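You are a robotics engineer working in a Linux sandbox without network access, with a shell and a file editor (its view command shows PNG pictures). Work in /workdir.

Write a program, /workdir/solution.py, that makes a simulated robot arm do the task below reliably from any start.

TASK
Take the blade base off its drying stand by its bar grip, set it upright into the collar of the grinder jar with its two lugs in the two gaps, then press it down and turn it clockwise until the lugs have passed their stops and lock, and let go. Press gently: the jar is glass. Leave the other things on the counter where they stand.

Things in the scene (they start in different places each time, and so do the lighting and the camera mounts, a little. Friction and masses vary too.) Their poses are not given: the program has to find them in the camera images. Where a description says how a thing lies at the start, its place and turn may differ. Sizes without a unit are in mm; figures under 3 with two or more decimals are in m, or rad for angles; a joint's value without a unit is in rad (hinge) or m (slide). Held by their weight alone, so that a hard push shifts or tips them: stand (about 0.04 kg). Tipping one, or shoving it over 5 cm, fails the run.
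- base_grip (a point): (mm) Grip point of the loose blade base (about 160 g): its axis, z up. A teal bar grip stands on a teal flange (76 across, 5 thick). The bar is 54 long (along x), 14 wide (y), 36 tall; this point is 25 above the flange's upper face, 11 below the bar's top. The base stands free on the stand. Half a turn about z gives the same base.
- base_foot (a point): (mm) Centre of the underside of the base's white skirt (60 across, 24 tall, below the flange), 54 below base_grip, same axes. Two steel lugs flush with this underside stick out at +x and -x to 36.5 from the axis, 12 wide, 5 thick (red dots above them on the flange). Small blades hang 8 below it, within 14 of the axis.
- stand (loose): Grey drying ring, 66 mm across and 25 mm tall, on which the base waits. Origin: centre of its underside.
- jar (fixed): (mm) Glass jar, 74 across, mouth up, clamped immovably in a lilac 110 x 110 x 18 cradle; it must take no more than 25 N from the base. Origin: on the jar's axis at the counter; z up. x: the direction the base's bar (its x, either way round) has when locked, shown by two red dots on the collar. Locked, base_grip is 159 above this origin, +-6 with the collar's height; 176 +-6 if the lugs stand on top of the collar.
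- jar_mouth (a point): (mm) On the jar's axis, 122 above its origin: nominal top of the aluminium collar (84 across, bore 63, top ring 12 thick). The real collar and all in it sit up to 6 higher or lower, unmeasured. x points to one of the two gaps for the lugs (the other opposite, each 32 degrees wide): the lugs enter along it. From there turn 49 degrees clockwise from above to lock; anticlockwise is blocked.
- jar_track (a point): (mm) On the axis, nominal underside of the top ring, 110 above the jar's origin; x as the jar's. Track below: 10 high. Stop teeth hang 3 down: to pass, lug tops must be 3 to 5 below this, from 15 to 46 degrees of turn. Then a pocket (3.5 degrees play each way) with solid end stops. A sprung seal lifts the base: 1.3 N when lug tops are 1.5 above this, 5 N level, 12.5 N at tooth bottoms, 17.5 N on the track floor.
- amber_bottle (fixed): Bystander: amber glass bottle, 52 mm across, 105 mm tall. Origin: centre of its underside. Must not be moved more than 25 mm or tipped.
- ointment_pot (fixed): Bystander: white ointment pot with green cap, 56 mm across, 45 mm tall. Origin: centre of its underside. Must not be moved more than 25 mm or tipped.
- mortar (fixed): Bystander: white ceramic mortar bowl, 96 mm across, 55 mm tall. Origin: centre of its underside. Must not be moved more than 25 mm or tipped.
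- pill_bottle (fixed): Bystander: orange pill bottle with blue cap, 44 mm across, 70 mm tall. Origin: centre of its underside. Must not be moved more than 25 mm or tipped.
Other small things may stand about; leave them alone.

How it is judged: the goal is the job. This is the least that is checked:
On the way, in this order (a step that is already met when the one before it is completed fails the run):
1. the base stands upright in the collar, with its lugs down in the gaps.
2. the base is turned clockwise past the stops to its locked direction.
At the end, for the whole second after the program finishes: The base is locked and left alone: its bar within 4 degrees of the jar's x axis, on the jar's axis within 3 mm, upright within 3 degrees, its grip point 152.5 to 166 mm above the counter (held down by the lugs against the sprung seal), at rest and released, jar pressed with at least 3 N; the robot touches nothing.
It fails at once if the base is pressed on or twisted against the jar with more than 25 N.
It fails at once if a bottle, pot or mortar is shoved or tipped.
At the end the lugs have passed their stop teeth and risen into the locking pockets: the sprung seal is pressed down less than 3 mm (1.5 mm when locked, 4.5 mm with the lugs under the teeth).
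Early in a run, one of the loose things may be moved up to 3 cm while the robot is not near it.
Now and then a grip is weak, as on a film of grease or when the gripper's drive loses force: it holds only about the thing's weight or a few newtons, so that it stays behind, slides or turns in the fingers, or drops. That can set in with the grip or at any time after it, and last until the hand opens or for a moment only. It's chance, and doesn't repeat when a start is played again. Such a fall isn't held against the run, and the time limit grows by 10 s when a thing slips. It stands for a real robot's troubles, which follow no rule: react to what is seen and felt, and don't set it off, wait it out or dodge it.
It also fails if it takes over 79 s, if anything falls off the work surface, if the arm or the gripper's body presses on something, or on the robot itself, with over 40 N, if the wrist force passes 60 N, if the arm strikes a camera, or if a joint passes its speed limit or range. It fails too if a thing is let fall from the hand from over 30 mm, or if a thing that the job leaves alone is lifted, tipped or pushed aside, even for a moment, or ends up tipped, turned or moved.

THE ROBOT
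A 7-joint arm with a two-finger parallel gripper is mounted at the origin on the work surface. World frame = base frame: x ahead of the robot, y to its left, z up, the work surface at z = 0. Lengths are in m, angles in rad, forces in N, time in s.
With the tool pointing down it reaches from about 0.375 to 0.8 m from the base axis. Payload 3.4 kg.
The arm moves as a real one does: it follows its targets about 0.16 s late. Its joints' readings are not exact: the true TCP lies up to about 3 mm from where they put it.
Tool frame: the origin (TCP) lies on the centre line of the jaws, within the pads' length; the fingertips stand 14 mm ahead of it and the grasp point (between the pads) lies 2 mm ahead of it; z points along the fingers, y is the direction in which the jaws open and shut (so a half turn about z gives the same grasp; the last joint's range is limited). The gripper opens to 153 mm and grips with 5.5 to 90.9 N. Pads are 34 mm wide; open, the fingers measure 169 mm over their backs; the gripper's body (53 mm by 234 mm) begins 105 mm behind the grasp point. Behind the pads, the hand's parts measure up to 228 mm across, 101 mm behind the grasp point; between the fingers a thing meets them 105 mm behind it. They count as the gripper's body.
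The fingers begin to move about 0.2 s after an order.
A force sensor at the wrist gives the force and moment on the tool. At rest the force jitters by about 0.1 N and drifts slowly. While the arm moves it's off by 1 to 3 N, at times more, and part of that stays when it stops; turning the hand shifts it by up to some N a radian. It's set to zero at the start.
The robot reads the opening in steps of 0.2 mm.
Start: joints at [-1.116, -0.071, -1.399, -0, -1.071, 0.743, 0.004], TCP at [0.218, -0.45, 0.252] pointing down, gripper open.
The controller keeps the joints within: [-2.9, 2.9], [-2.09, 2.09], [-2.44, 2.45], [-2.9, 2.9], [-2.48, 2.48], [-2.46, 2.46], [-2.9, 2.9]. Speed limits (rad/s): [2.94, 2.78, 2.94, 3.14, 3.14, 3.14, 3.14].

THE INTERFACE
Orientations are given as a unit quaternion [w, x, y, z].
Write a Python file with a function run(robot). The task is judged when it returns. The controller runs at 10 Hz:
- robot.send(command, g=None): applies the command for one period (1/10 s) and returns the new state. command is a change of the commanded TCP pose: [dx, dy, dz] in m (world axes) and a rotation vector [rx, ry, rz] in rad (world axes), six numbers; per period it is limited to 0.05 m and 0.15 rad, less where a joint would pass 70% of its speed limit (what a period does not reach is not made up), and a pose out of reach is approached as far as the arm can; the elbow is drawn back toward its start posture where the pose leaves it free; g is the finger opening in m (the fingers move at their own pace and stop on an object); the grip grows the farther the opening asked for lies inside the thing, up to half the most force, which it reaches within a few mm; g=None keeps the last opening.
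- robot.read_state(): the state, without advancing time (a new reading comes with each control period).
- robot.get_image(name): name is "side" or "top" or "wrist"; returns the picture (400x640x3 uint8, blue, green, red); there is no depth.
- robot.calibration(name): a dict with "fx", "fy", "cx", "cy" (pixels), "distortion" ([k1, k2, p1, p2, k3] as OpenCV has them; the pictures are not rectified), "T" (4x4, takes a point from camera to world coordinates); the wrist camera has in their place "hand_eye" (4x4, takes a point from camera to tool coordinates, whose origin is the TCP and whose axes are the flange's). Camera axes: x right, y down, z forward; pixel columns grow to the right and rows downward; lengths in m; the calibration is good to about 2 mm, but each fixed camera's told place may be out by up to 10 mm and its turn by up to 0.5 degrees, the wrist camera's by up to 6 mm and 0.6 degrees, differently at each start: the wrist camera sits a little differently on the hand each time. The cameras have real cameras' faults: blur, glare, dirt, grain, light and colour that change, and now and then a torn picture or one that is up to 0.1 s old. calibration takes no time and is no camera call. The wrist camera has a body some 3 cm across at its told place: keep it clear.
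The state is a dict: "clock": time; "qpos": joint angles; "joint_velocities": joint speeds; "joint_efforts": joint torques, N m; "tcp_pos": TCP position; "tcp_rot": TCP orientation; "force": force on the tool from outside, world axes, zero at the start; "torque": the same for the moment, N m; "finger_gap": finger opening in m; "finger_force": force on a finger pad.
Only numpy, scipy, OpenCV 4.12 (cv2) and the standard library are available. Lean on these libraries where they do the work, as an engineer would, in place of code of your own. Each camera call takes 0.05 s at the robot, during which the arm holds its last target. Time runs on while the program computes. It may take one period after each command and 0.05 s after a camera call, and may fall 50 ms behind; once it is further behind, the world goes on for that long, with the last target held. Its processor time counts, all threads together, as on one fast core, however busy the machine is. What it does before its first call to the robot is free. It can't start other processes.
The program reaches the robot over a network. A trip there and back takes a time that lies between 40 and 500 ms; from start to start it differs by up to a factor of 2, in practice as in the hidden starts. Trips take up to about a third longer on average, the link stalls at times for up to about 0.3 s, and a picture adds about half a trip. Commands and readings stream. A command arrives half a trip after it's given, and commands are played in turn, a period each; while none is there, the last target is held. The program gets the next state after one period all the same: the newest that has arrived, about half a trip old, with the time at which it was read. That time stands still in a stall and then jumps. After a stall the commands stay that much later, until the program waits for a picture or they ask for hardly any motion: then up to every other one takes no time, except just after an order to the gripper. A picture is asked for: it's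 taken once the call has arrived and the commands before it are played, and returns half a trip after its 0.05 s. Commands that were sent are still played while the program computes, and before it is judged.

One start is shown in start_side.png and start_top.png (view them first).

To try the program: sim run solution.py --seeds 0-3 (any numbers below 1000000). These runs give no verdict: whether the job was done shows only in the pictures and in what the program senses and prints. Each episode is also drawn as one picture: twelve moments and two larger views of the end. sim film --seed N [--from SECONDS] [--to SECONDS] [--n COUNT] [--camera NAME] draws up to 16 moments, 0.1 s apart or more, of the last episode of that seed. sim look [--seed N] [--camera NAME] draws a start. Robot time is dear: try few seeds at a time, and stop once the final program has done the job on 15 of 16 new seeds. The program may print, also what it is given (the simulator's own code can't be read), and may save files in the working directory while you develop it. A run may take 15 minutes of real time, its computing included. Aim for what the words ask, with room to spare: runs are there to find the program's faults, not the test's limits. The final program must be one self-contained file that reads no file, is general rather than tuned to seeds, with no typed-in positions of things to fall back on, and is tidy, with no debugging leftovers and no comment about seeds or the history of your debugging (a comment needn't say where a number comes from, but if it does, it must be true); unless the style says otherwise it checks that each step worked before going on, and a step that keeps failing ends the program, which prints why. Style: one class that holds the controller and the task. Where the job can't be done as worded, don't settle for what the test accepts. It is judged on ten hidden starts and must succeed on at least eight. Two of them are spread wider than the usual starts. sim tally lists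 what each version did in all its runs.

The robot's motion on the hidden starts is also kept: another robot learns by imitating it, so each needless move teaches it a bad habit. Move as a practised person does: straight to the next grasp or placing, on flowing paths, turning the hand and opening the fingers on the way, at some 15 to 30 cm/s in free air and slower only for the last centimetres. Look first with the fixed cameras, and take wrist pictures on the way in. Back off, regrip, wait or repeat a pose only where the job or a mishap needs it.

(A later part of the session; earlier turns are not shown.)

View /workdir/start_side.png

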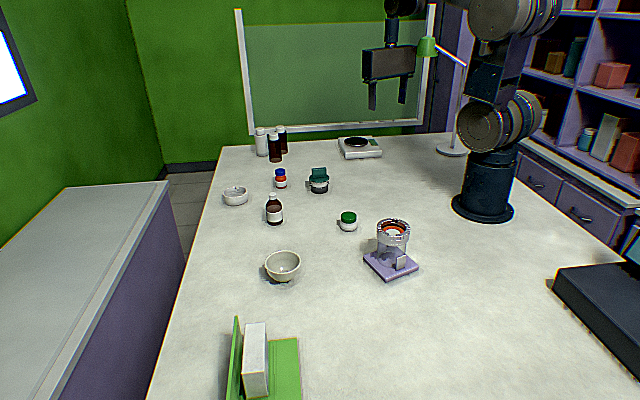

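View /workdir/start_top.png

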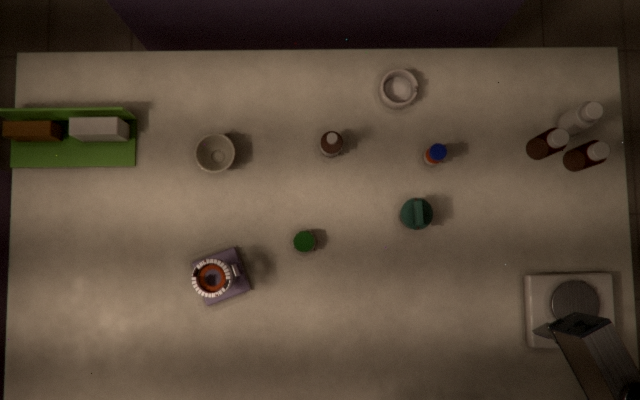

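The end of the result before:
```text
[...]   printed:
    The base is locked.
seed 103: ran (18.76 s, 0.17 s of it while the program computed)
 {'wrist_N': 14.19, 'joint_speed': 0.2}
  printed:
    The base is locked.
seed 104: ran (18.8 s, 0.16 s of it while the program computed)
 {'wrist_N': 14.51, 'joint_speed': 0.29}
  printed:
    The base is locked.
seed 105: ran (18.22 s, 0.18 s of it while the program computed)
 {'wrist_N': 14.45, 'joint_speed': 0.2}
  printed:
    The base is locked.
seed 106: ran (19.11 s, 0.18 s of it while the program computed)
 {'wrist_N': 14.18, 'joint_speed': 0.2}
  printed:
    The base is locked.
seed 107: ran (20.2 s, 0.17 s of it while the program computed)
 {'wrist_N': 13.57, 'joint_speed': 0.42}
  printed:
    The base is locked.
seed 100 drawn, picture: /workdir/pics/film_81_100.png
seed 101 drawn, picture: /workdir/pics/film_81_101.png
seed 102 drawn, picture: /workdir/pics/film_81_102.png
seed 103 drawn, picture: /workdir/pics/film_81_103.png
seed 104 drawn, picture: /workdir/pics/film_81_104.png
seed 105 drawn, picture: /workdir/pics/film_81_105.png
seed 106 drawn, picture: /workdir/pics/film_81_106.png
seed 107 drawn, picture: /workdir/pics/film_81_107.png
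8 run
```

```bash
cd /workdir && md5sum solution.py && wc -l solution.py && sim run solution.py --seeds 108-115
```

```bash
cd /workdir && cat solution.py
```

```text
8a77da7bbe943879ea8a67647155d655  solution.py
837 solution.py
seed 108: ran (17.76 s, 0.17 s of it while the program computed)
  peaks (forces smoothed over 0.04 s; joint_speed as a share of its limit): {'wrist_N': 13.85, 'joint_speed': 0.2}
  printed:
    The base is locked.
seed 109: ran (18.17 s, 0.18 s of it while the program computed)
  peaks (forces smoothed over 0.04 s; joint_speed as a share of its limit): {'wrist_N': 14.8, 'joint_speed': 0.34}
  printed:
    The base is locked.
seed 110: ran (7.52 s, 1.2 s of it while the program computed)
  peaks (forces smoothed over 0.04 s; joint_speed as a share of its limit): {'wrist_N': 0.02, 'joint_speed': 0.0}
  printed:
    Mishap: the top camera does not show both the base and the jar.
    Mishap: the top camera does not show both the base and the jar.
    Mishap: the top camera does not show both the base and the jar.
    Mishap: the top camera does not show both the base and the jar.
    Mishap: the top camera does not show both the base and the jar.
    Giving up: the mishap above could not be put right.
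seed 111: ran (17.7 s, 0.17 s of it while the program computed)
  peaks (forces smoothed over 0.04 s; joint_speed as a share of its limit): {'wrist_N': 13.66, 'joint_speed': 0.26}
  printed:
    The base is locked.
seed 112: ran (18.82 s, 0.16 s of it while the program computed)
  peaks (forces smoothed over 0.04 s; joint_speed as a share of its limit): {'wrist_N': 14.56, 'joint_speed': 0.24}
  printed:
    The base is locked.
seed 113: ran (17.9 s, 0.17 s of it while the program computed)
  peaks (forces smoothed over 0.04 s; joint_speed as a share of its limit): {'wrist_N': 14.21, 'joint_speed': 0.32}
  printed:
    The base is locked.
seed 114: ran (18.19 s, 0.18 s of it while the program computed)
  peaks (forces smoothed over 0.04 s; joint_speed as a share of its limit): {'wrist_N': 14.1, 'joint_speed': 0.37}
  printed:
    The base is locked.
seed 115: ran (19.92 s, 0.17 s of it while the program computed)
  peaks (forces smoothed over 0.04 s; joint_speed as a share of its limit): {'wrist_N': 14.68, 'joint_speed': 0.43}
  printed:
    The base is locked.
seed 108 drawn, picture: /workdir/pics/film_89_108.png
seed 109 drawn, picture: /workdir/pics/film_89_109.png
seed 111 drawn, picture: /workdir/pics/film_89_111.png
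seed 112 drawn, picture: /workdir/pics/film_89_112.png
seed 113 drawn, picture: /workdir/pics/film_89_113.png
seed 114 drawn, picture: /workdir/pics/film_89_114.png
seed 115 drawn, picture: /workdir/pics/film_89_115.png
8 run
```

```text
"""Takes the blade base off its stand and locks it into the collar of the grinder jar.

The top camera finds both parts roughly. The wrist camera, registered on the finger pads, measures them on
the way in by fitting edge models. The wrist force guides the entry, the press and the turn.
"""
from types import SimpleNamespace

import cv2
import numpy as np
from scipy.interpolate import BPoly
from scipy.optimize import least_squares
from scipy.spatial.transform import Rotation

MM = 1e-3
DEG = np.pi / 180

# The base, in the frame of its grip point.
BAR_HALF_LENGTH, BAR_HALF_WIDTH, BAR_TOP = 27 * MM, 7 * MM, 11 * MM
FLANGE_TOP, FLANGE_BOTTOM, FOOT = -25 * MM, -30 * MM, -54 * MM
GRIP_ON_STAND, GRIP_ON_COUNTER = 79 * MM, 54 * MM

# The collar, in the frame of the jar's mouth (x toward a gap).
MOUTH_HEIGHT = 122 * MM
BORE_RADIUS, COLLAR_RADIUS, GAP_HALF_ANGLE = 31.5 * MM, 42 * MM, 16 * DEG
LOCK_TURN = 49 * DEG
SEAL_REST, TRACK_FLOOR = -15.5 * MM, -22 * MM  # heights of the base's foot
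SEAL_STIFFNESS, TOOTH_FORCE = 2.5 / MM, 12.5

# Sizes as the wrist pictures show them.
FLANGE_RADIUS = 37.45 * MM
SEAL_HOLE_RADIUS, SEAL_RADIUS, SEAL_TOP = 18.7 * MM, 29.5 * MM, -16.4 * MM
COLLAR_DOT_CIRCLE, FLANGE_DOT_CIRCLE, DOT_RADIUS = 38.4 * MM, 33 * MM, 2.1 * MM
PAD_TIP, PAD_CENTRE, PAD_FAR_SIDES = 10.7 * MM, -0.4 * MM, (16.15 * MM, 14.45 * MM)

# The robot.
PERIOD = 0.1
PAD_WIDTH = 34 * MM
INNER_REACH = 0.39
ARM_STIFFNESS = 12 / MM  # against a push along the tool
SENSOR_OFFSET = -231 * MM  # along the tool: the point about which the wrist moment is given
HAND_DOWN = np.diag([1.0, -1.0, -1.0, 1.0])

# The way the job is done.
TRAVEL_SPEED, APPROACH_SPEED, ACCELERATION, TURN_SPEED = 0.28, 0.16, 0.5, 0.8
HOVER, CARRY_HEIGHT = 85 * MM, 205 * MM
GRASP_DEPTH = 9.5 * MM  # TCP below the grip point: a long hold, with the fingertips just over the flange
LOOK_GAP, OPEN_GAP = 70 * MM, 40 * MM
RIM_ZONE, RIM_LEAD = 2.2 * MM, 1.2 * MM  # how unsure the rim's height is; how far the target may lead there
TOUCH_FORCE, REST_FORCE, PRESS_FORCE = 2.5, 5.0, 15.3
SIDE_FORCE, TWIST_LIMIT, FIRM_GRIP = 2.0, 0.4, 12.0
ATTEMPTS, LAST_START = 5, 65.0

SIGHTED = 0.2  # least score of a part spotted in a picture
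GREY, RED = 0, 1  # picture layers: brightness, and red against blue-green


# ---------------------------------------------------------------- poses and paths

def pose(position=(0, 0, 0), rotvec=(0, 0, 0)):
    matrix = np.eye(4)
    matrix[:3, :3] = cv2.Rodrigues(np.array(rotvec, float))[0]
    matrix[:3, 3] = position
    return matrix


def upright(position, heading):
    return pose(position, (0, 0, heading))


def spin(angle):
    return pose(rotvec=(0, 0, angle))


def transform(frame, points):
    return np.asarray(points) @ frame[:3, :3].T + frame[:3, 3]


def heading_of(frame):
    """Direction of the x axis, 0 to 2 pi. The hand's last joint is in mid-range near pi."""
    return np.arctan2(frame[1, 0], frame[0, 0]) % (2 * np.pi)


def tilt_of(frame):
    return np.arccos(min(abs(frame[2, 2]), 1))


def turn_between(start, end):
    return Rotation.from_matrix(end[:3, :3] @ start[:3, :3].T).as_rotvec()


def nearest_half_turn(angle, reference):
    return reference + (angle - reference + np.pi / 2) % np.pi - np.pi / 2


def handy(frame, bias=0.0):
    """Of a part's two equal poses, the one that keeps the last joint nearer to its middle (plus `bias`)."""
    middle = np.pi + np.arctan2(frame[1, 3], frame[0, 3]) + bias
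    return frame if np.cos(heading_of(frame) - middle) > 0 else frame @ spin(np.pi)


def ease(share):
    return share * share * (3 - 2 * share)


def midway(start, goal):
    """A via point between two poses, at the higher one's level, that keeps the path within reach."""
    middle = (start[:2, 3] + goal[:2, 3]) / 2
    stretch = max(1, 2 * INNER_REACH / np.linalg.norm(middle) - 1)
    return np.r_[middle * stretch, max(start[2, 3], goal[2, 3])]


def plan_path(start, goal, via, speed):
    """Tool poses, one per period, along the Bezier curve that the via points shape, with soft ends."""
    curve = BPoly(np.array([start[:3, 3], *via, goal[:3, 3]])[:, None], [0, 1])(np.linspace(0, 1, 80))
    distance = np.cumsum(np.r_[0, np.linalg.norm(np.diff(curve, axis=0), axis=1) + 1e-9])
    yaw = heading_of(goal) - heading_of(start)
    tilt = turn_between(spin(yaw) @ start, goal)
    peak = min(speed, np.sqrt(ACCELERATION * distance[-1]))
    ramp = max(peak / ACCELERATION, PERIOD)
    duration = max(distance[-1] / peak + ramp, np.hypot(yaw, np.linalg.norm(tilt)) / TURN_SPEED)
    count = int(np.ceil(duration / PERIOD))
    time = (np.arange(count) + 0.5) * PERIOD
    pace = ease((np.minimum(time, count * PERIOD - time) / ramp).clip(0, 1))
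    for turned, gone in zip(ease(np.arange(1, count + 1) / count), np.cumsum(pace) / pace.sum()):
        target = pose(rotvec=tilt * turned) @ spin(yaw * turned) @ start
        target[:3, 3] = [np.interp(gone * distance[-1], distance, axis) for axis in curve.T]
        yield target


# ---------------------------------------------------------------- pictures

def make_view(image, calibration, camera):
    """A picture with its camera pose, split into layers that do not depend on the exposure."""
    blue, green, red = cv2.split(cv2.GaussianBlur(image.astype(np.float32), (0, 0), 0.7))
    grey = (blue + green + red) / 3
    level = cv2.blur(grey, (121, 121)) + 3
    layers = np.stack([grey / level, (red - (green + blue) / 2) / level])
    return SimpleNamespace(image=image, layers=layers, camera=camera, calibration=calibration)


def project(view, points):
    c = view.calibration
    local = (points - view.camera[:3, 3]) @ view.camera[:3, :3]
    xy = local[..., :2] / local[..., 2:]
    r2 = np.minimum((xy ** 2).sum(-1, keepdims=True), 1.5)
    k1, k2, _, _, k3 = c["distortion"]
    return xy * (1 + r2 * (k1 + r2 * (k2 + r2 * k3))) * (c["fx"], c["fy"]) + (c["cx"], c["cy"])


def sample(image, pixels):
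    return cv2.remap(image, pixels.astype(np.float32), None, cv2.INTER_LINEAR)


def find_rings(view, z, colour, rings, count):
    """The places on the level z where a colour best matches rings (inner radius, outer radius, weight), each with
    its strength. `colour` rates the log ratios of red and of blue to green, relative to the surroundings."""
    step = 2 * MM
    x, y = np.meshgrid(np.arange(0.25, 0.85, step), np.arange(-0.5, 0.5, step))
    grid = np.dstack([x, y, np.full_like(x, z)])
    around = cv2.medianBlur(cv2.resize(view.image, None, fx=1 / 8, fy=1 / 8, interpolation=cv2.INTER_AREA), 25)
    around = cv2.resize(around.astype(np.float32), view.image.shape[1::-1])
    logs = cv2.GaussianBlur(np.log((view.image.astype(np.float32) + 6) / (around + 6)), (0, 0), 0.8)
    blue, green, red = cv2.split(sample(logs, project(view, grid)))
    radius = np.hypot(*np.mgrid[-28:29, -28:29]) * step
    masks = [((radius >= inner) & (radius < outer), weight) for inner, outer, weight in rings]
    kernel = sum(weight * mask / mask.sum() for mask, weight in masks)
    match = cv2.filter2D(colour(red - green, blue - green), -1, kernel)
    for _ in range(count):
        _, strength, _, (column, row) = cv2.minMaxLoc(match)
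        cv2.circle(match, (column, row), 25, 0, -1)
        yield grid[row, column], strength


# ---------------------------------------------------------------- edge models
# One row per edge point: position (3), direction along the edge (3), picture layer, and a sign:
# +1 if the layer is higher on the edge's left as the camera sees it, -1 if lower, 0 if either.

def circle(count):
    return (np.arange(count) + 0.5) * 2 * np.pi / count


def arc(radius, z, angles, layer, sign, centre=(0, 0)):
    c, s, one = np.cos(angles), np.sin(angles), np.ones(len(angles))
    return np.c_[centre[0] + radius * c, centre[1] + radius * s, z * one, -s, c, 0 * one, layer * one, sign * one]


def line(start, end, count, sign):
    along = np.subtract(end, start) / np.linalg.norm(np.subtract(end, start))
    return np.c_[np.linspace(start, end, count), np.tile([*along, GREY, sign], (count, 1))]


def dot(radius, angle, z):
    return arc(DOT_RADIUS, z, circle(10), RED, 1, (radius * np.cos(angle), radius * np.sin(angle)))


def pad_edges(gap):
    """Outline of the two pads against the counter, in the tool frame."""
    edges = []
    for side, far in zip((1, -1), PAD_FAR_SIDES):
        y = PAD_CENTRE + side * gap / 2
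        edges += [line((-14 * MM, y, PAD_TIP), (12 * MM, y, PAD_TIP), 20, side),
                  line((far, y, PAD_TIP - 3 * MM), (far, y, PAD_TIP - 30 * MM), 14, side)]
    return np.vstack(edges)


def flange_edges(view, frame, layers=(GREY, RED)):
    """The flange's outline: its lower rim on the side toward the camera, its upper rim beyond."""
    angles = circle(72)
    eye = transform(np.linalg.inv(frame), view.camera[:3, 3])
    facing = eye[0] * np.cos(angles) + eye[1] * np.sin(angles) > FLANGE_RADIUS
    z = np.where(facing, FLANGE_BOTTOM, FLANGE_TOP)
    return np.vstack([arc(FLANGE_RADIUS, z, angles, layer, -1) for layer in layers])


def bar_edges():
    """What shows the base's turn: the bar's top and the red dots."""
    x, y, z = BAR_HALF_LENGTH, BAR_HALF_WIDTH, BAR_TOP
    return np.vstack([line((2 * MM - x, s * y, z), (x - 2 * MM, s * y, z), 18, 0) for s in (1, -1)]
                     + [line((s * x, 2 * MM - y, z), (s * x, y - 2 * MM, z), 6, 0) for s in (1, -1)]
                     + [dot(FLANGE_DOT_CIRCLE, end, FLANGE_TOP) for end in (0, np.pi)])


def held_edges(view, frame, layers=(GREY, RED)):
    """The parts of a held base that the fingers leave in sight."""
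    rim = flange_edges(view, frame, layers)
    return np.vstack([rim[(rim[:, 0] < 8 * MM) | (rim[:, 1] < -25 * MM)], dot(FLANGE_DOT_CIRCLE, np.pi, FLANGE_TOP)])


def collar_rings():
    return np.vstack([arc(SEAL_HOLE_RADIUS, SEAL_TOP, circle(36), RED, -1),
                      arc(SEAL_RADIUS, SEAL_TOP, circle(24), RED, 1),
                      arc(BORE_RADIUS, 0, circle(48), GREY, -1)])


def collar_marks():
    """What shows the collar's turn: the sides of the gaps and the red dots."""
    marks = []
    for gap in (0, np.pi):
        marks.append(dot(COLLAR_DOT_CIRCLE, gap - LOCK_TURN, 0))
        for side in (1, -1):
            way = spin(gap + side * GAP_HALF_ANGLE)[:3, 0]
            marks.append(line(way * 32.5 * MM, way * 37.5 * MM, 5, side))
    return np.vstack(marks)


def collar_edges():
    angles = circle(90)
    solid = angles[np.abs(np.sin(angles)) > np.sin(GAP_HALF_ANGLE + 3 * DEG)]
    return np.vstack([arc(SEAL_HOLE_RADIUS, SEAL_TOP, circle(48), RED, -1),
                      arc(BORE_RADIUS, 0, solid, GREY, -1),
                      arc(COLLAR_RADIUS, 0, solid[::2], GREY, 0),
                      collar_marks()])


# ---------------------------------------------------------------- fitting the models

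def saturate(slope):
    return slope / (np.abs(slope) + 0.05)


def edge_pixels(view, edges, frame):
    """Where the edge points appear, and the picture direction to their left."""
    pixels = project(view, transform(frame, edges[:, :3]))
    along = project(view, transform(frame, edges[:, :3] + MM * edges[:, 3:6])) - pixels
    return pixels, along[:, ::-1] * (1, -1) / np.linalg.norm(along, axis=1, keepdims=True)


def edge_slopes(view, edges, pixels, normals, offsets):
    """Slope of each edge point's layer across the edge, at the given offsets; positive if as expected."""
    across = pixels[:, None] + normals[:, None] * offsets[:, None]
    step = 0.5 * normals[:, None]
    slopes = [sample(layer, across + step) - sample(layer, across - step) for layer in view.layers]
    slopes = np.where(edges[:, 6:7] == GREY, *slopes)
    return np.where(edges[:, 7:] == 0, np.abs(slopes), slopes * edges[:, 7:])


def edge_score(view, edges, frame):
    """How well the picture bears out the model at this pose: 0 not at all, toward 1 everywhere."""
    return saturate(edge_slopes(view, edges, *edge_pixels(view, edges, frame), np.zeros(1))).mean()


def best_slide(view, edges, frame, reach):
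    """Slides the model level by up to `reach` pixels; returns the best score and that pose."""
    size = (2 * reach + 1,) * 2
    total = 0
    for pixel, normal, (layer, sign) in zip(*edge_pixels(view, edges, frame), edges[:, 6:]):
        left, right = (cv2.getRectSubPix(view.layers[int(layer)], size, tuple(pixel + side * normal))
                       for side in (1, -1))
        total = total + saturate(float(sign) * (left - right) / 2)
    _, score, _, best = cv2.minMaxLoc(total / len(edges))
    centre = transform(frame, edges[:, :3].mean(0))
    per_metre = (project(view, centre + MM * np.eye(3)[:2]) - project(view, centre)).T / MM
    return score, pose((*np.linalg.solve(per_metre, np.subtract(best, reach)), 0)) @ frame


def search(view, edges, guess, reach, heights=(0,)):
    """The best pose among those `heights` mm above the guess and up to `reach` pixels to its side."""
    slides = [best_slide(view, edges, pose((0, 0, height * MM)) @ guess, reach) for height in heights]
    return max(slides, key=lambda slide: slide[0])[1]


def best_turn(view, edges, frame):
    """The pose turned about its own z to where the model fits best."""
    turned = [frame @ spin(angle) for angle in np.arange(-90, 90, 2) * DEG]
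    return max(turned, key=lambda candidate: edge_score(view, edges, candidate))


def fit_edges(view, edges, frame, shift, turn=(0, 0, 0), windows=(4, 2.5, 1.5)):
    """Refines a pose that may be out by about `shift` mm and `turn` degrees in its own axes (0: fixed).
    Returns the pose and the share of edge points that agree with it."""
    spread = np.r_[np.multiply(shift, MM), np.multiply(turn, DEG)]
    free = spread > 0

    def placed(x):
        change = np.zeros(6)
        change[free] = x * spread[free]
        return frame @ pose(change[:3], change[3:])

    def misses(x):
        return ((project(view, transform(placed(x), edges[:, :3])) - found) * normals).sum(1)

    x = np.zeros(free.sum())
    for window in windows:
        pixels, normals = edge_pixels(view, edges, placed(x))
        offsets = np.arange(-window, window + 0.01, 0.125)
        slopes = cv2.GaussianBlur(edge_slopes(view, edges, pixels, normals, offsets), (0, 1), 2.5)
        peak = slopes.argmax(1)
        weight = saturate(slopes.max(1).clip(0)) * (peak > 0) * (peak < len(offsets) - 1)
        found = pixels + normals * offsets[peak, None]
        x = least_squares(lambda x: np.r_[weight * misses(x), 0.3 * x], x, loss="cauchy",
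                          f_scale=window / 5, max_nfev=12, ftol=1e-4).x
    return placed(x), np.mean((weight > 0.25) & (np.abs(misses(x)) < 1))


def spot_base(view, height):
    """Rough pose of the base, supposing its grip point is at this height, and a score for it:
    the teal patch whose colour and outline are most like the flange's."""
    sightings = []
    for centre, teal in find_rings(view, height + FLANGE_TOP,
                                   lambda red, blue: ((-red - 1.3 * np.abs(blue)) / 0.15).clip(0, 1),
< truncated lines 341-541 >
...----------------------------- finding things

    def register_wrist_camera(self):
        """Corrects the wrist camera's told mount by where it sees the finger pads."""
        for _ in range(3):
            view = make_view(self.robot.get_image("wrist"), self.cameras["wrist"], self.hand_eye)
            pads, agreement = locate_pads(view, self.state["finger_gap"])
            if agreement > 0.7:
                self.hand_eye = np.linalg.inv(pads) @ self.hand_eye
                return
        print("The finger pads are not clear in the wrist picture; going on with the camera's told mount.")

    def survey(self):
        """Finds the jar and the base from above; returns the base's pose."""
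        for _ in range(4):
            view = self.view("top")
            (base, base_score), (mouth, mouth_score) = spot_base(view, GRIP_ON_STAND), spot_mouth(view)
            if min(base_score, mouth_score) > SIGHTED:
                mouth, _ = fit_edges(view, collar_rings(), mouth, (3, 3, 0), windows=(2, 1.5))
                self.mouth = handy(best_turn(view, collar_marks(), mouth), LOCK_TURN / 2)
                base, _ = fit_edges(view, flange_edges(view, base), base, (3, 3, 0), windows=(2, 1.5))
                return best_turn(view, bar_edges(), base)
        raise RuntimeError("the top camera does not show both the base and the jar")

    def find_lost_base(self):
        """Rough pose of a base that has left the hand: on the collar, or else on the counter or the stand."""
        if np.linalg.norm(self.target[:2, 3] - self.mouth[:2, 3]) < 60 * MM:
            self.move(upright((*self.target[:2, 3], CARRY_HEIGHT + 55 * MM), heading_of(self.target)) @ HAND_DOWN,
                      gap=LOOK_GAP)
        self.wait(3, LOOK_GAP)
        sightings = []
        for name in ("wrist", "top", "side"):
            view = self.look() if name == "wrist" else self.view(name)
            base, score = spot_base(view, self.mouth[2, 3] + SEAL_REST - FOOT)
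            if np.linalg.norm(base[:2, 3] - self.mouth[:2, 3]) > 35 * MM:
                base, score = spot_base(view, GRIP_ON_COUNTER)
            sightings.append((score, base))
            if score > 2 * SIGHTED:
                break
        score, base = max(sightings, key=lambda sighting: sighting[0])
        if score < SIGHTED:
            raise RuntimeError("no camera shows the base")
        return upright(base[:3, 3], heading_of(self.target))

    # ------------------------------------------------------------ steps of the task

    def pick(self, guess, on_stand):
        """Comes in over the base, measures it, and takes it by the bar."""
        hover = handy(guess) @ HAND_DOWN
        hover[2, 3] = max(guess[2, 3], GRIP_ON_STAND) + HOVER
        self.move(hover, [midway(self.target, hover)], gap=LOOK_GAP)
        for _ in range(2):
            base, agreement = (locate_standing_base if on_stand else locate_fallen_base)(self.look(), guess)
            if agreement > 0.35 and tilt_of(base) < 38 * DEG:
                break
        else:
            raise RuntimeError("the wrist camera does not show the base bar up")
        base = base @ spin(np.pi) if base[:3, 0] @ hover[:3, 0] < 0 else base
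        if np.linalg.norm(turn_between(hover, base @ HAND_DOWN)) > 35 * DEG:
            base = handy(base)
            self.move(base @ pose((0, 0, HOVER)) @ HAND_DOWN)

        def check_way():
            if np.linalg.norm(self.state["force"] - free) > 10:
                self.move(hover)
                raise RuntimeError("the hand met something on its way to the bar")

        free = self.state["force"]
        self.move(base @ pose((0, 0, -GRASP_DEPTH)) @ HAND_DOWN, transform(base, [(0, 0, 50 * MM), (0, 0, 25 * MM)]),
                  APPROACH_SPEED, OPEN_GAP, check_way)
        self.wait(1)
        if not self.close():
            self.open()
            if not self.close():
                self.open()
                self.move(hover)
                raise RuntimeError("the fingers get no firm hold on the bar")
        grip = transform(np.linalg.inv(self.tool()), base[:3, 3])
        self.hold = pose((grip[0], 0, grip[2])) @ HAND_DOWN
        self.askew = tilt_of(base) > 0.1 * DEG or base[2, 3] > MOUTH_HEIGHT

    def viewpoint(self):
        """The pose, nearest to the straight way to the jar, from which the collar shows beside the held base."""
        here, mouth = self.target[:2, 3], self.mouth[:2, 3]
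        hidden, clear = np.array((21 * MM, -4 * MM, 0)), 100 * MM  # tool frame: the spot behind the base
        options = []
        for heading in np.linspace(heading_of(self.mouth), heading_of(self.target), 5):
            for bearing in np.arange(-75, 76, 15) * DEG:
                ahead = transform(spin(heading) @ HAND_DOWN, hidden - clear * spin(bearing)[:3, 0])[:2]
                spot = mouth - ahead
                cost = (np.linalg.norm(spot - here) + np.linalg.norm(ahead)
                        + 0.03 * abs(heading - heading_of(self.mouth))
                        + 10 * max(0, INNER_REACH - np.linalg.norm(spot)))
                options.append((cost, upright((*spot, CARRY_HEIGHT), heading) @ HAND_DOWN))
        return min(options, key=lambda option: option[0])[1]

    def carry(self):
        """Lifts the base and brings it up to the jar; one picture measures the collar and the base in the hand."""
        def check_grip():
            self.check_hold()
            barely_lifted = np.linalg.norm(self.target[:3, 3] - grasp[:3, 3]) < 22 * MM
            if self.wavered and barely_lifted and grasp[2, 3] < MOUTH_HEIGHT:
                self.move(grasp)
                self.open()
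                self.close()
                raise RuntimeError("the grip weakened on lifting, so the base was set down and gripped anew")

        grasp, goal = self.target, self.viewpoint()
        above = np.r_[self.target[:2, 3], max(CARRY_HEIGHT, self.target[2, 3] + 50 * MM)]
        self.move(goal, [above, above, midway(self.target, goal)], check=check_grip)
        for _ in range(3):
            view = self.look()
            self.check_hold()
            mouth, collar_agreement = locate_collar(view, self.mouth)
            held, base_agreement = locate_held_base(view, self.tool() @ self.hold)
            if collar_agreement > 0.5 and base_agreement > 0.35:
                break
        else:
            raise RuntimeError("the wrist camera does not show the collar and the held base clearly")
        self.zero = self.reading()
        self.mouth = upright(mouth[:3, 3], nearest_half_turn(heading_of(mouth), heading_of(self.mouth)))
        seen = np.linalg.inv(self.tool()) @ held
        shift = seen[:3, 3] - self.hold[:3, 3]
        if self.askew or self.wavered or abs(shift[0]) > 2.5 * MM or abs(shift[2]) > 4 * MM:
            print("The base may have shifted in the fingers; going by where it is seen.")
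            self.hold, self.askew, self.wavered = seen, True, False
        else:
            self.hold[0, 3] += shift[0] / 2

    def placed(self, height, turn=0.0):
        """The tool pose that has the base on the jar's axis with its foot at this height over the mouth."""
        return self.mouth @ upright((0, 0, height - FOOT), -turn) @ np.linalg.inv(self.hold)

    def rim_zone(self):
        """How far from its expected height the foot may meet the rim."""
        return RIM_ZONE * (2.5 if self.askew or self.wavered else 1)

    def insert(self):
        """Brings the skirt into the bore, lugs in the gaps. If it lands on the rim, shifts away from that side."""
        goal = self.placed(self.rim_zone() + 3 * MM)
        above = np.r_[goal[:2, 3], max(CARRY_HEIGHT, goal[2, 3] + 25 * MM)]
        self.move(goal, [above], APPROACH_SPEED, check=self.check_hold)
        for _ in range(4):
            contact = self.pass_rim()
            if contact is None:
                return
            if self.wavered or np.linalg.norm(contact) < 6 * MM:
                break  # the hold is in doubt, or no side is to blame: it takes a new look
            print("The skirt touched the rim; shifting.")
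            self.mouth[:2, 3] -= 1.5 * MM * contact / np.linalg.norm(contact)
            self.move(self.placed(3 * MM), check=self.check_hold)
        raise RuntimeError("the base does not enter the collar")

    def pass_rim(self):
        """Lowers the foot past the rim. Returns None, or where it touched (from the base's axis) after backing off.
        The target never leads the measured pose by much, which bounds the force however late the readings are."""
        quiet = [self.zero]
        for count in range(100):
            foot, zone = self.foot(), self.rim_zone()
            if count >= 3 and self.wrench()[2] > TOUCH_FORCE:
                self.zero = np.median(quiet, axis=0)
                return self.back_off()
            if foot[2] < -zone:
                self.zero = np.median(quiet, axis=0)
                return None
            down = self.foot(self.target)[2] - min(foot[2], zone) + RIM_LEAD
            side = np.zeros(2)
            if count >= 3:
                quiet.append(self.reading())
                side = -0.2 * foot[:2] if foot[2] > 0 else side
            if foot[2] > MM and np.linalg.norm(foot[:2]) > 0.9 * MM:
                down = 0
            self.nudge(np.clip(down, 0.1 * MM, 0.7 * MM) * self.fresh, side=side * self.fresh)
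        raise RuntimeError("the arm does not follow down into the collar")

    def back_off(self):
        """Lifts off the rim, and works out from the wrist moment where the base touched it."""
        wrenches = [self.wrench()]
        self.mouth[2, 3] += self.foot()[2]
        for target in plan_path(self.target, pose((0, 0, 4 * MM)) @ self.target, (), APPROACH_SPEED):
            self.step(target)
            wrenches.append(self.wrench())
        for _ in range(3):
            self.wait(1)
            wrenches.append(self.wrench())
        fx, fy, fz, mx, my, _ = max(wrenches, key=lambda wrench: wrench[2])
        offset = transform(self.tool(), (0, 0, SENSOR_OFFSET)) - self.mouth[:3, 3] - self.foot()
        return np.array((-my - offset[2] * fx, mx - offset[2] * fy)) / fz + offset[:2]

    def press(self, force):
        """Presses the seal with this force. The depth is predicted from pose and force read at the same instant,
        so late readings cause no overshoot."""
        lowest = self.mouth[2, 3] + TRACK_FLOOR - FOOT - GRASP_DEPTH - 8 * MM
        give, down = force / ARM_STIFFNESS, 0.3 * MM
        for _ in range(80):
            short = force - self.wrench()[2]
            if abs(short) < 1 and abs(down) < 0.25 * MM:
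                return
            if self.target[2, 3] < lowest:
                break
            if abs(short) < 4 and abs(down) < 0.15 * MM:
                give += 0.08 * MM * short * self.fresh
            goal = self.state["tcp_pos"][2] - short / SEAL_STIFFNESS - give
            down = np.clip(0.6 * (self.target[2, 3] - goal), -0.5 * MM, min(max(down, 0) + 0.4 * MM, 1.6 * MM))
            self.nudge(down)
        raise RuntimeError("the seal does not push back as it should")

    def regrip(self):
        """Takes a new, square hold while the collar carries the base."""
        print("Taking a new hold in the collar.")
        pried = np.arctan(max(self.excess_gap(), 0) / PAD_WIDTH)
        turn = self.turned() - pried
        self.open()
        self.hold, self.askew = pose((0, 0, -GRASP_DEPTH)) @ HAND_DOWN, False
        goal = self.placed(SEAL_REST, turn)
        goal[2, 3] = min(goal[2, 3], self.target[2, 3])
        self.move(goal, speed=0.06)
        self.wait(1)
        self.close()
        self.check_hold()

    def twist(self, angle, force):
        """Turns the pressed base clockwise to this angle. Stops if the press or the grip fails or the lugs catch."""
        remaining = angle - self.turned(self.target)
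        count = 4 + int(16 * abs(remaining) / LOCK_TURN)
        shares = np.r_[np.diff(ease(np.linspace(0, 1, count + 1))), np.zeros(10)]
        for share in shares:
            self.nudge(0.04 * MM * np.clip(force - self.wrench()[2], -2, 2) * self.fresh, remaining * share)
            wrench = self.wrench()
            caught = abs(wrench[5]) > TWIST_LIMIT
            if caught or wrench[2] < TOOTH_FORCE or not self.firm_grip():
                print("The turn was stopped: " + ("the lugs caught." if caught else "the grip gave."))
                back = self.turned() - self.turned(self.target) - (2 * DEG if caught else 0)
                self.nudge(turn=max(back, -0.14))
                self.wait(3)
                return caught and self.turned() > LOCK_TURN - 2 * DEG
            if share == 0 and self.turned() > angle - 1.5 * DEG:
                return True
        return False

    def rises_into_pockets(self):
        """Eases the press. In the pockets the base follows the hand up on the seal; under the teeth it cannot."""
        height, force = self.state["tcp_pos"][2], self.wrench()[2]
        for _ in range(8):
            if self.wrench()[2] > REST_FORCE + 2:
                self.nudge(-0.58 * MM)
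        for _ in range(8):
            if force - self.wrench()[2] < REST_FORCE:
                self.wait(1)
        return (self.state["tcp_pos"][2] - height) * SEAL_STIFFNESS > 0.75 * (force - self.wrench()[2])

    def lock(self):
        """Presses the lugs below the teeth, turns them past, and lets them rise into their pockets."""
        if self.askew or self.wavered:
            self.press(REST_FORCE)
            self.regrip()
        angle = LOCK_TURN
        for force in PRESS_FORCE + 0.5 * np.arange(4):
            self.press(force)
            if not self.firm_grip():
                self.regrip()
                self.press(force)
            if self.twist(angle, force):
                if self.rises_into_pockets():
                    return
                angle = LOCK_TURN + 2.5 * DEG
        raise RuntimeError("the lugs do not reach their pockets")

    def let_go(self):
        self.open()
        self.move(pose((0, 0, 60 * MM)) @ self.target)

    def run(self):
        self.register_wrist_camera()
        untouched = True
        for _ in range(ATTEMPTS):
            try:
                if not self.holding():
                    on_stand, untouched = untouched, False
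                    self.pick(self.survey() if on_stand else self.find_lost_base(), on_stand)
                if not self.in_collar():
                    self.carry()
                    self.insert()
                self.lock()
                self.let_go()
                print("The base is locked.")
                return
            except RuntimeError as mishap:
                print(f"Mishap: {mishap}.")
                untouched = self.mouth is None
            if self.state["clock"] > LAST_START:
                break
        print("Giving up: the mishap above could not be put right.")


def run(robot):
    BladeBaseFitter(robot).run()
```

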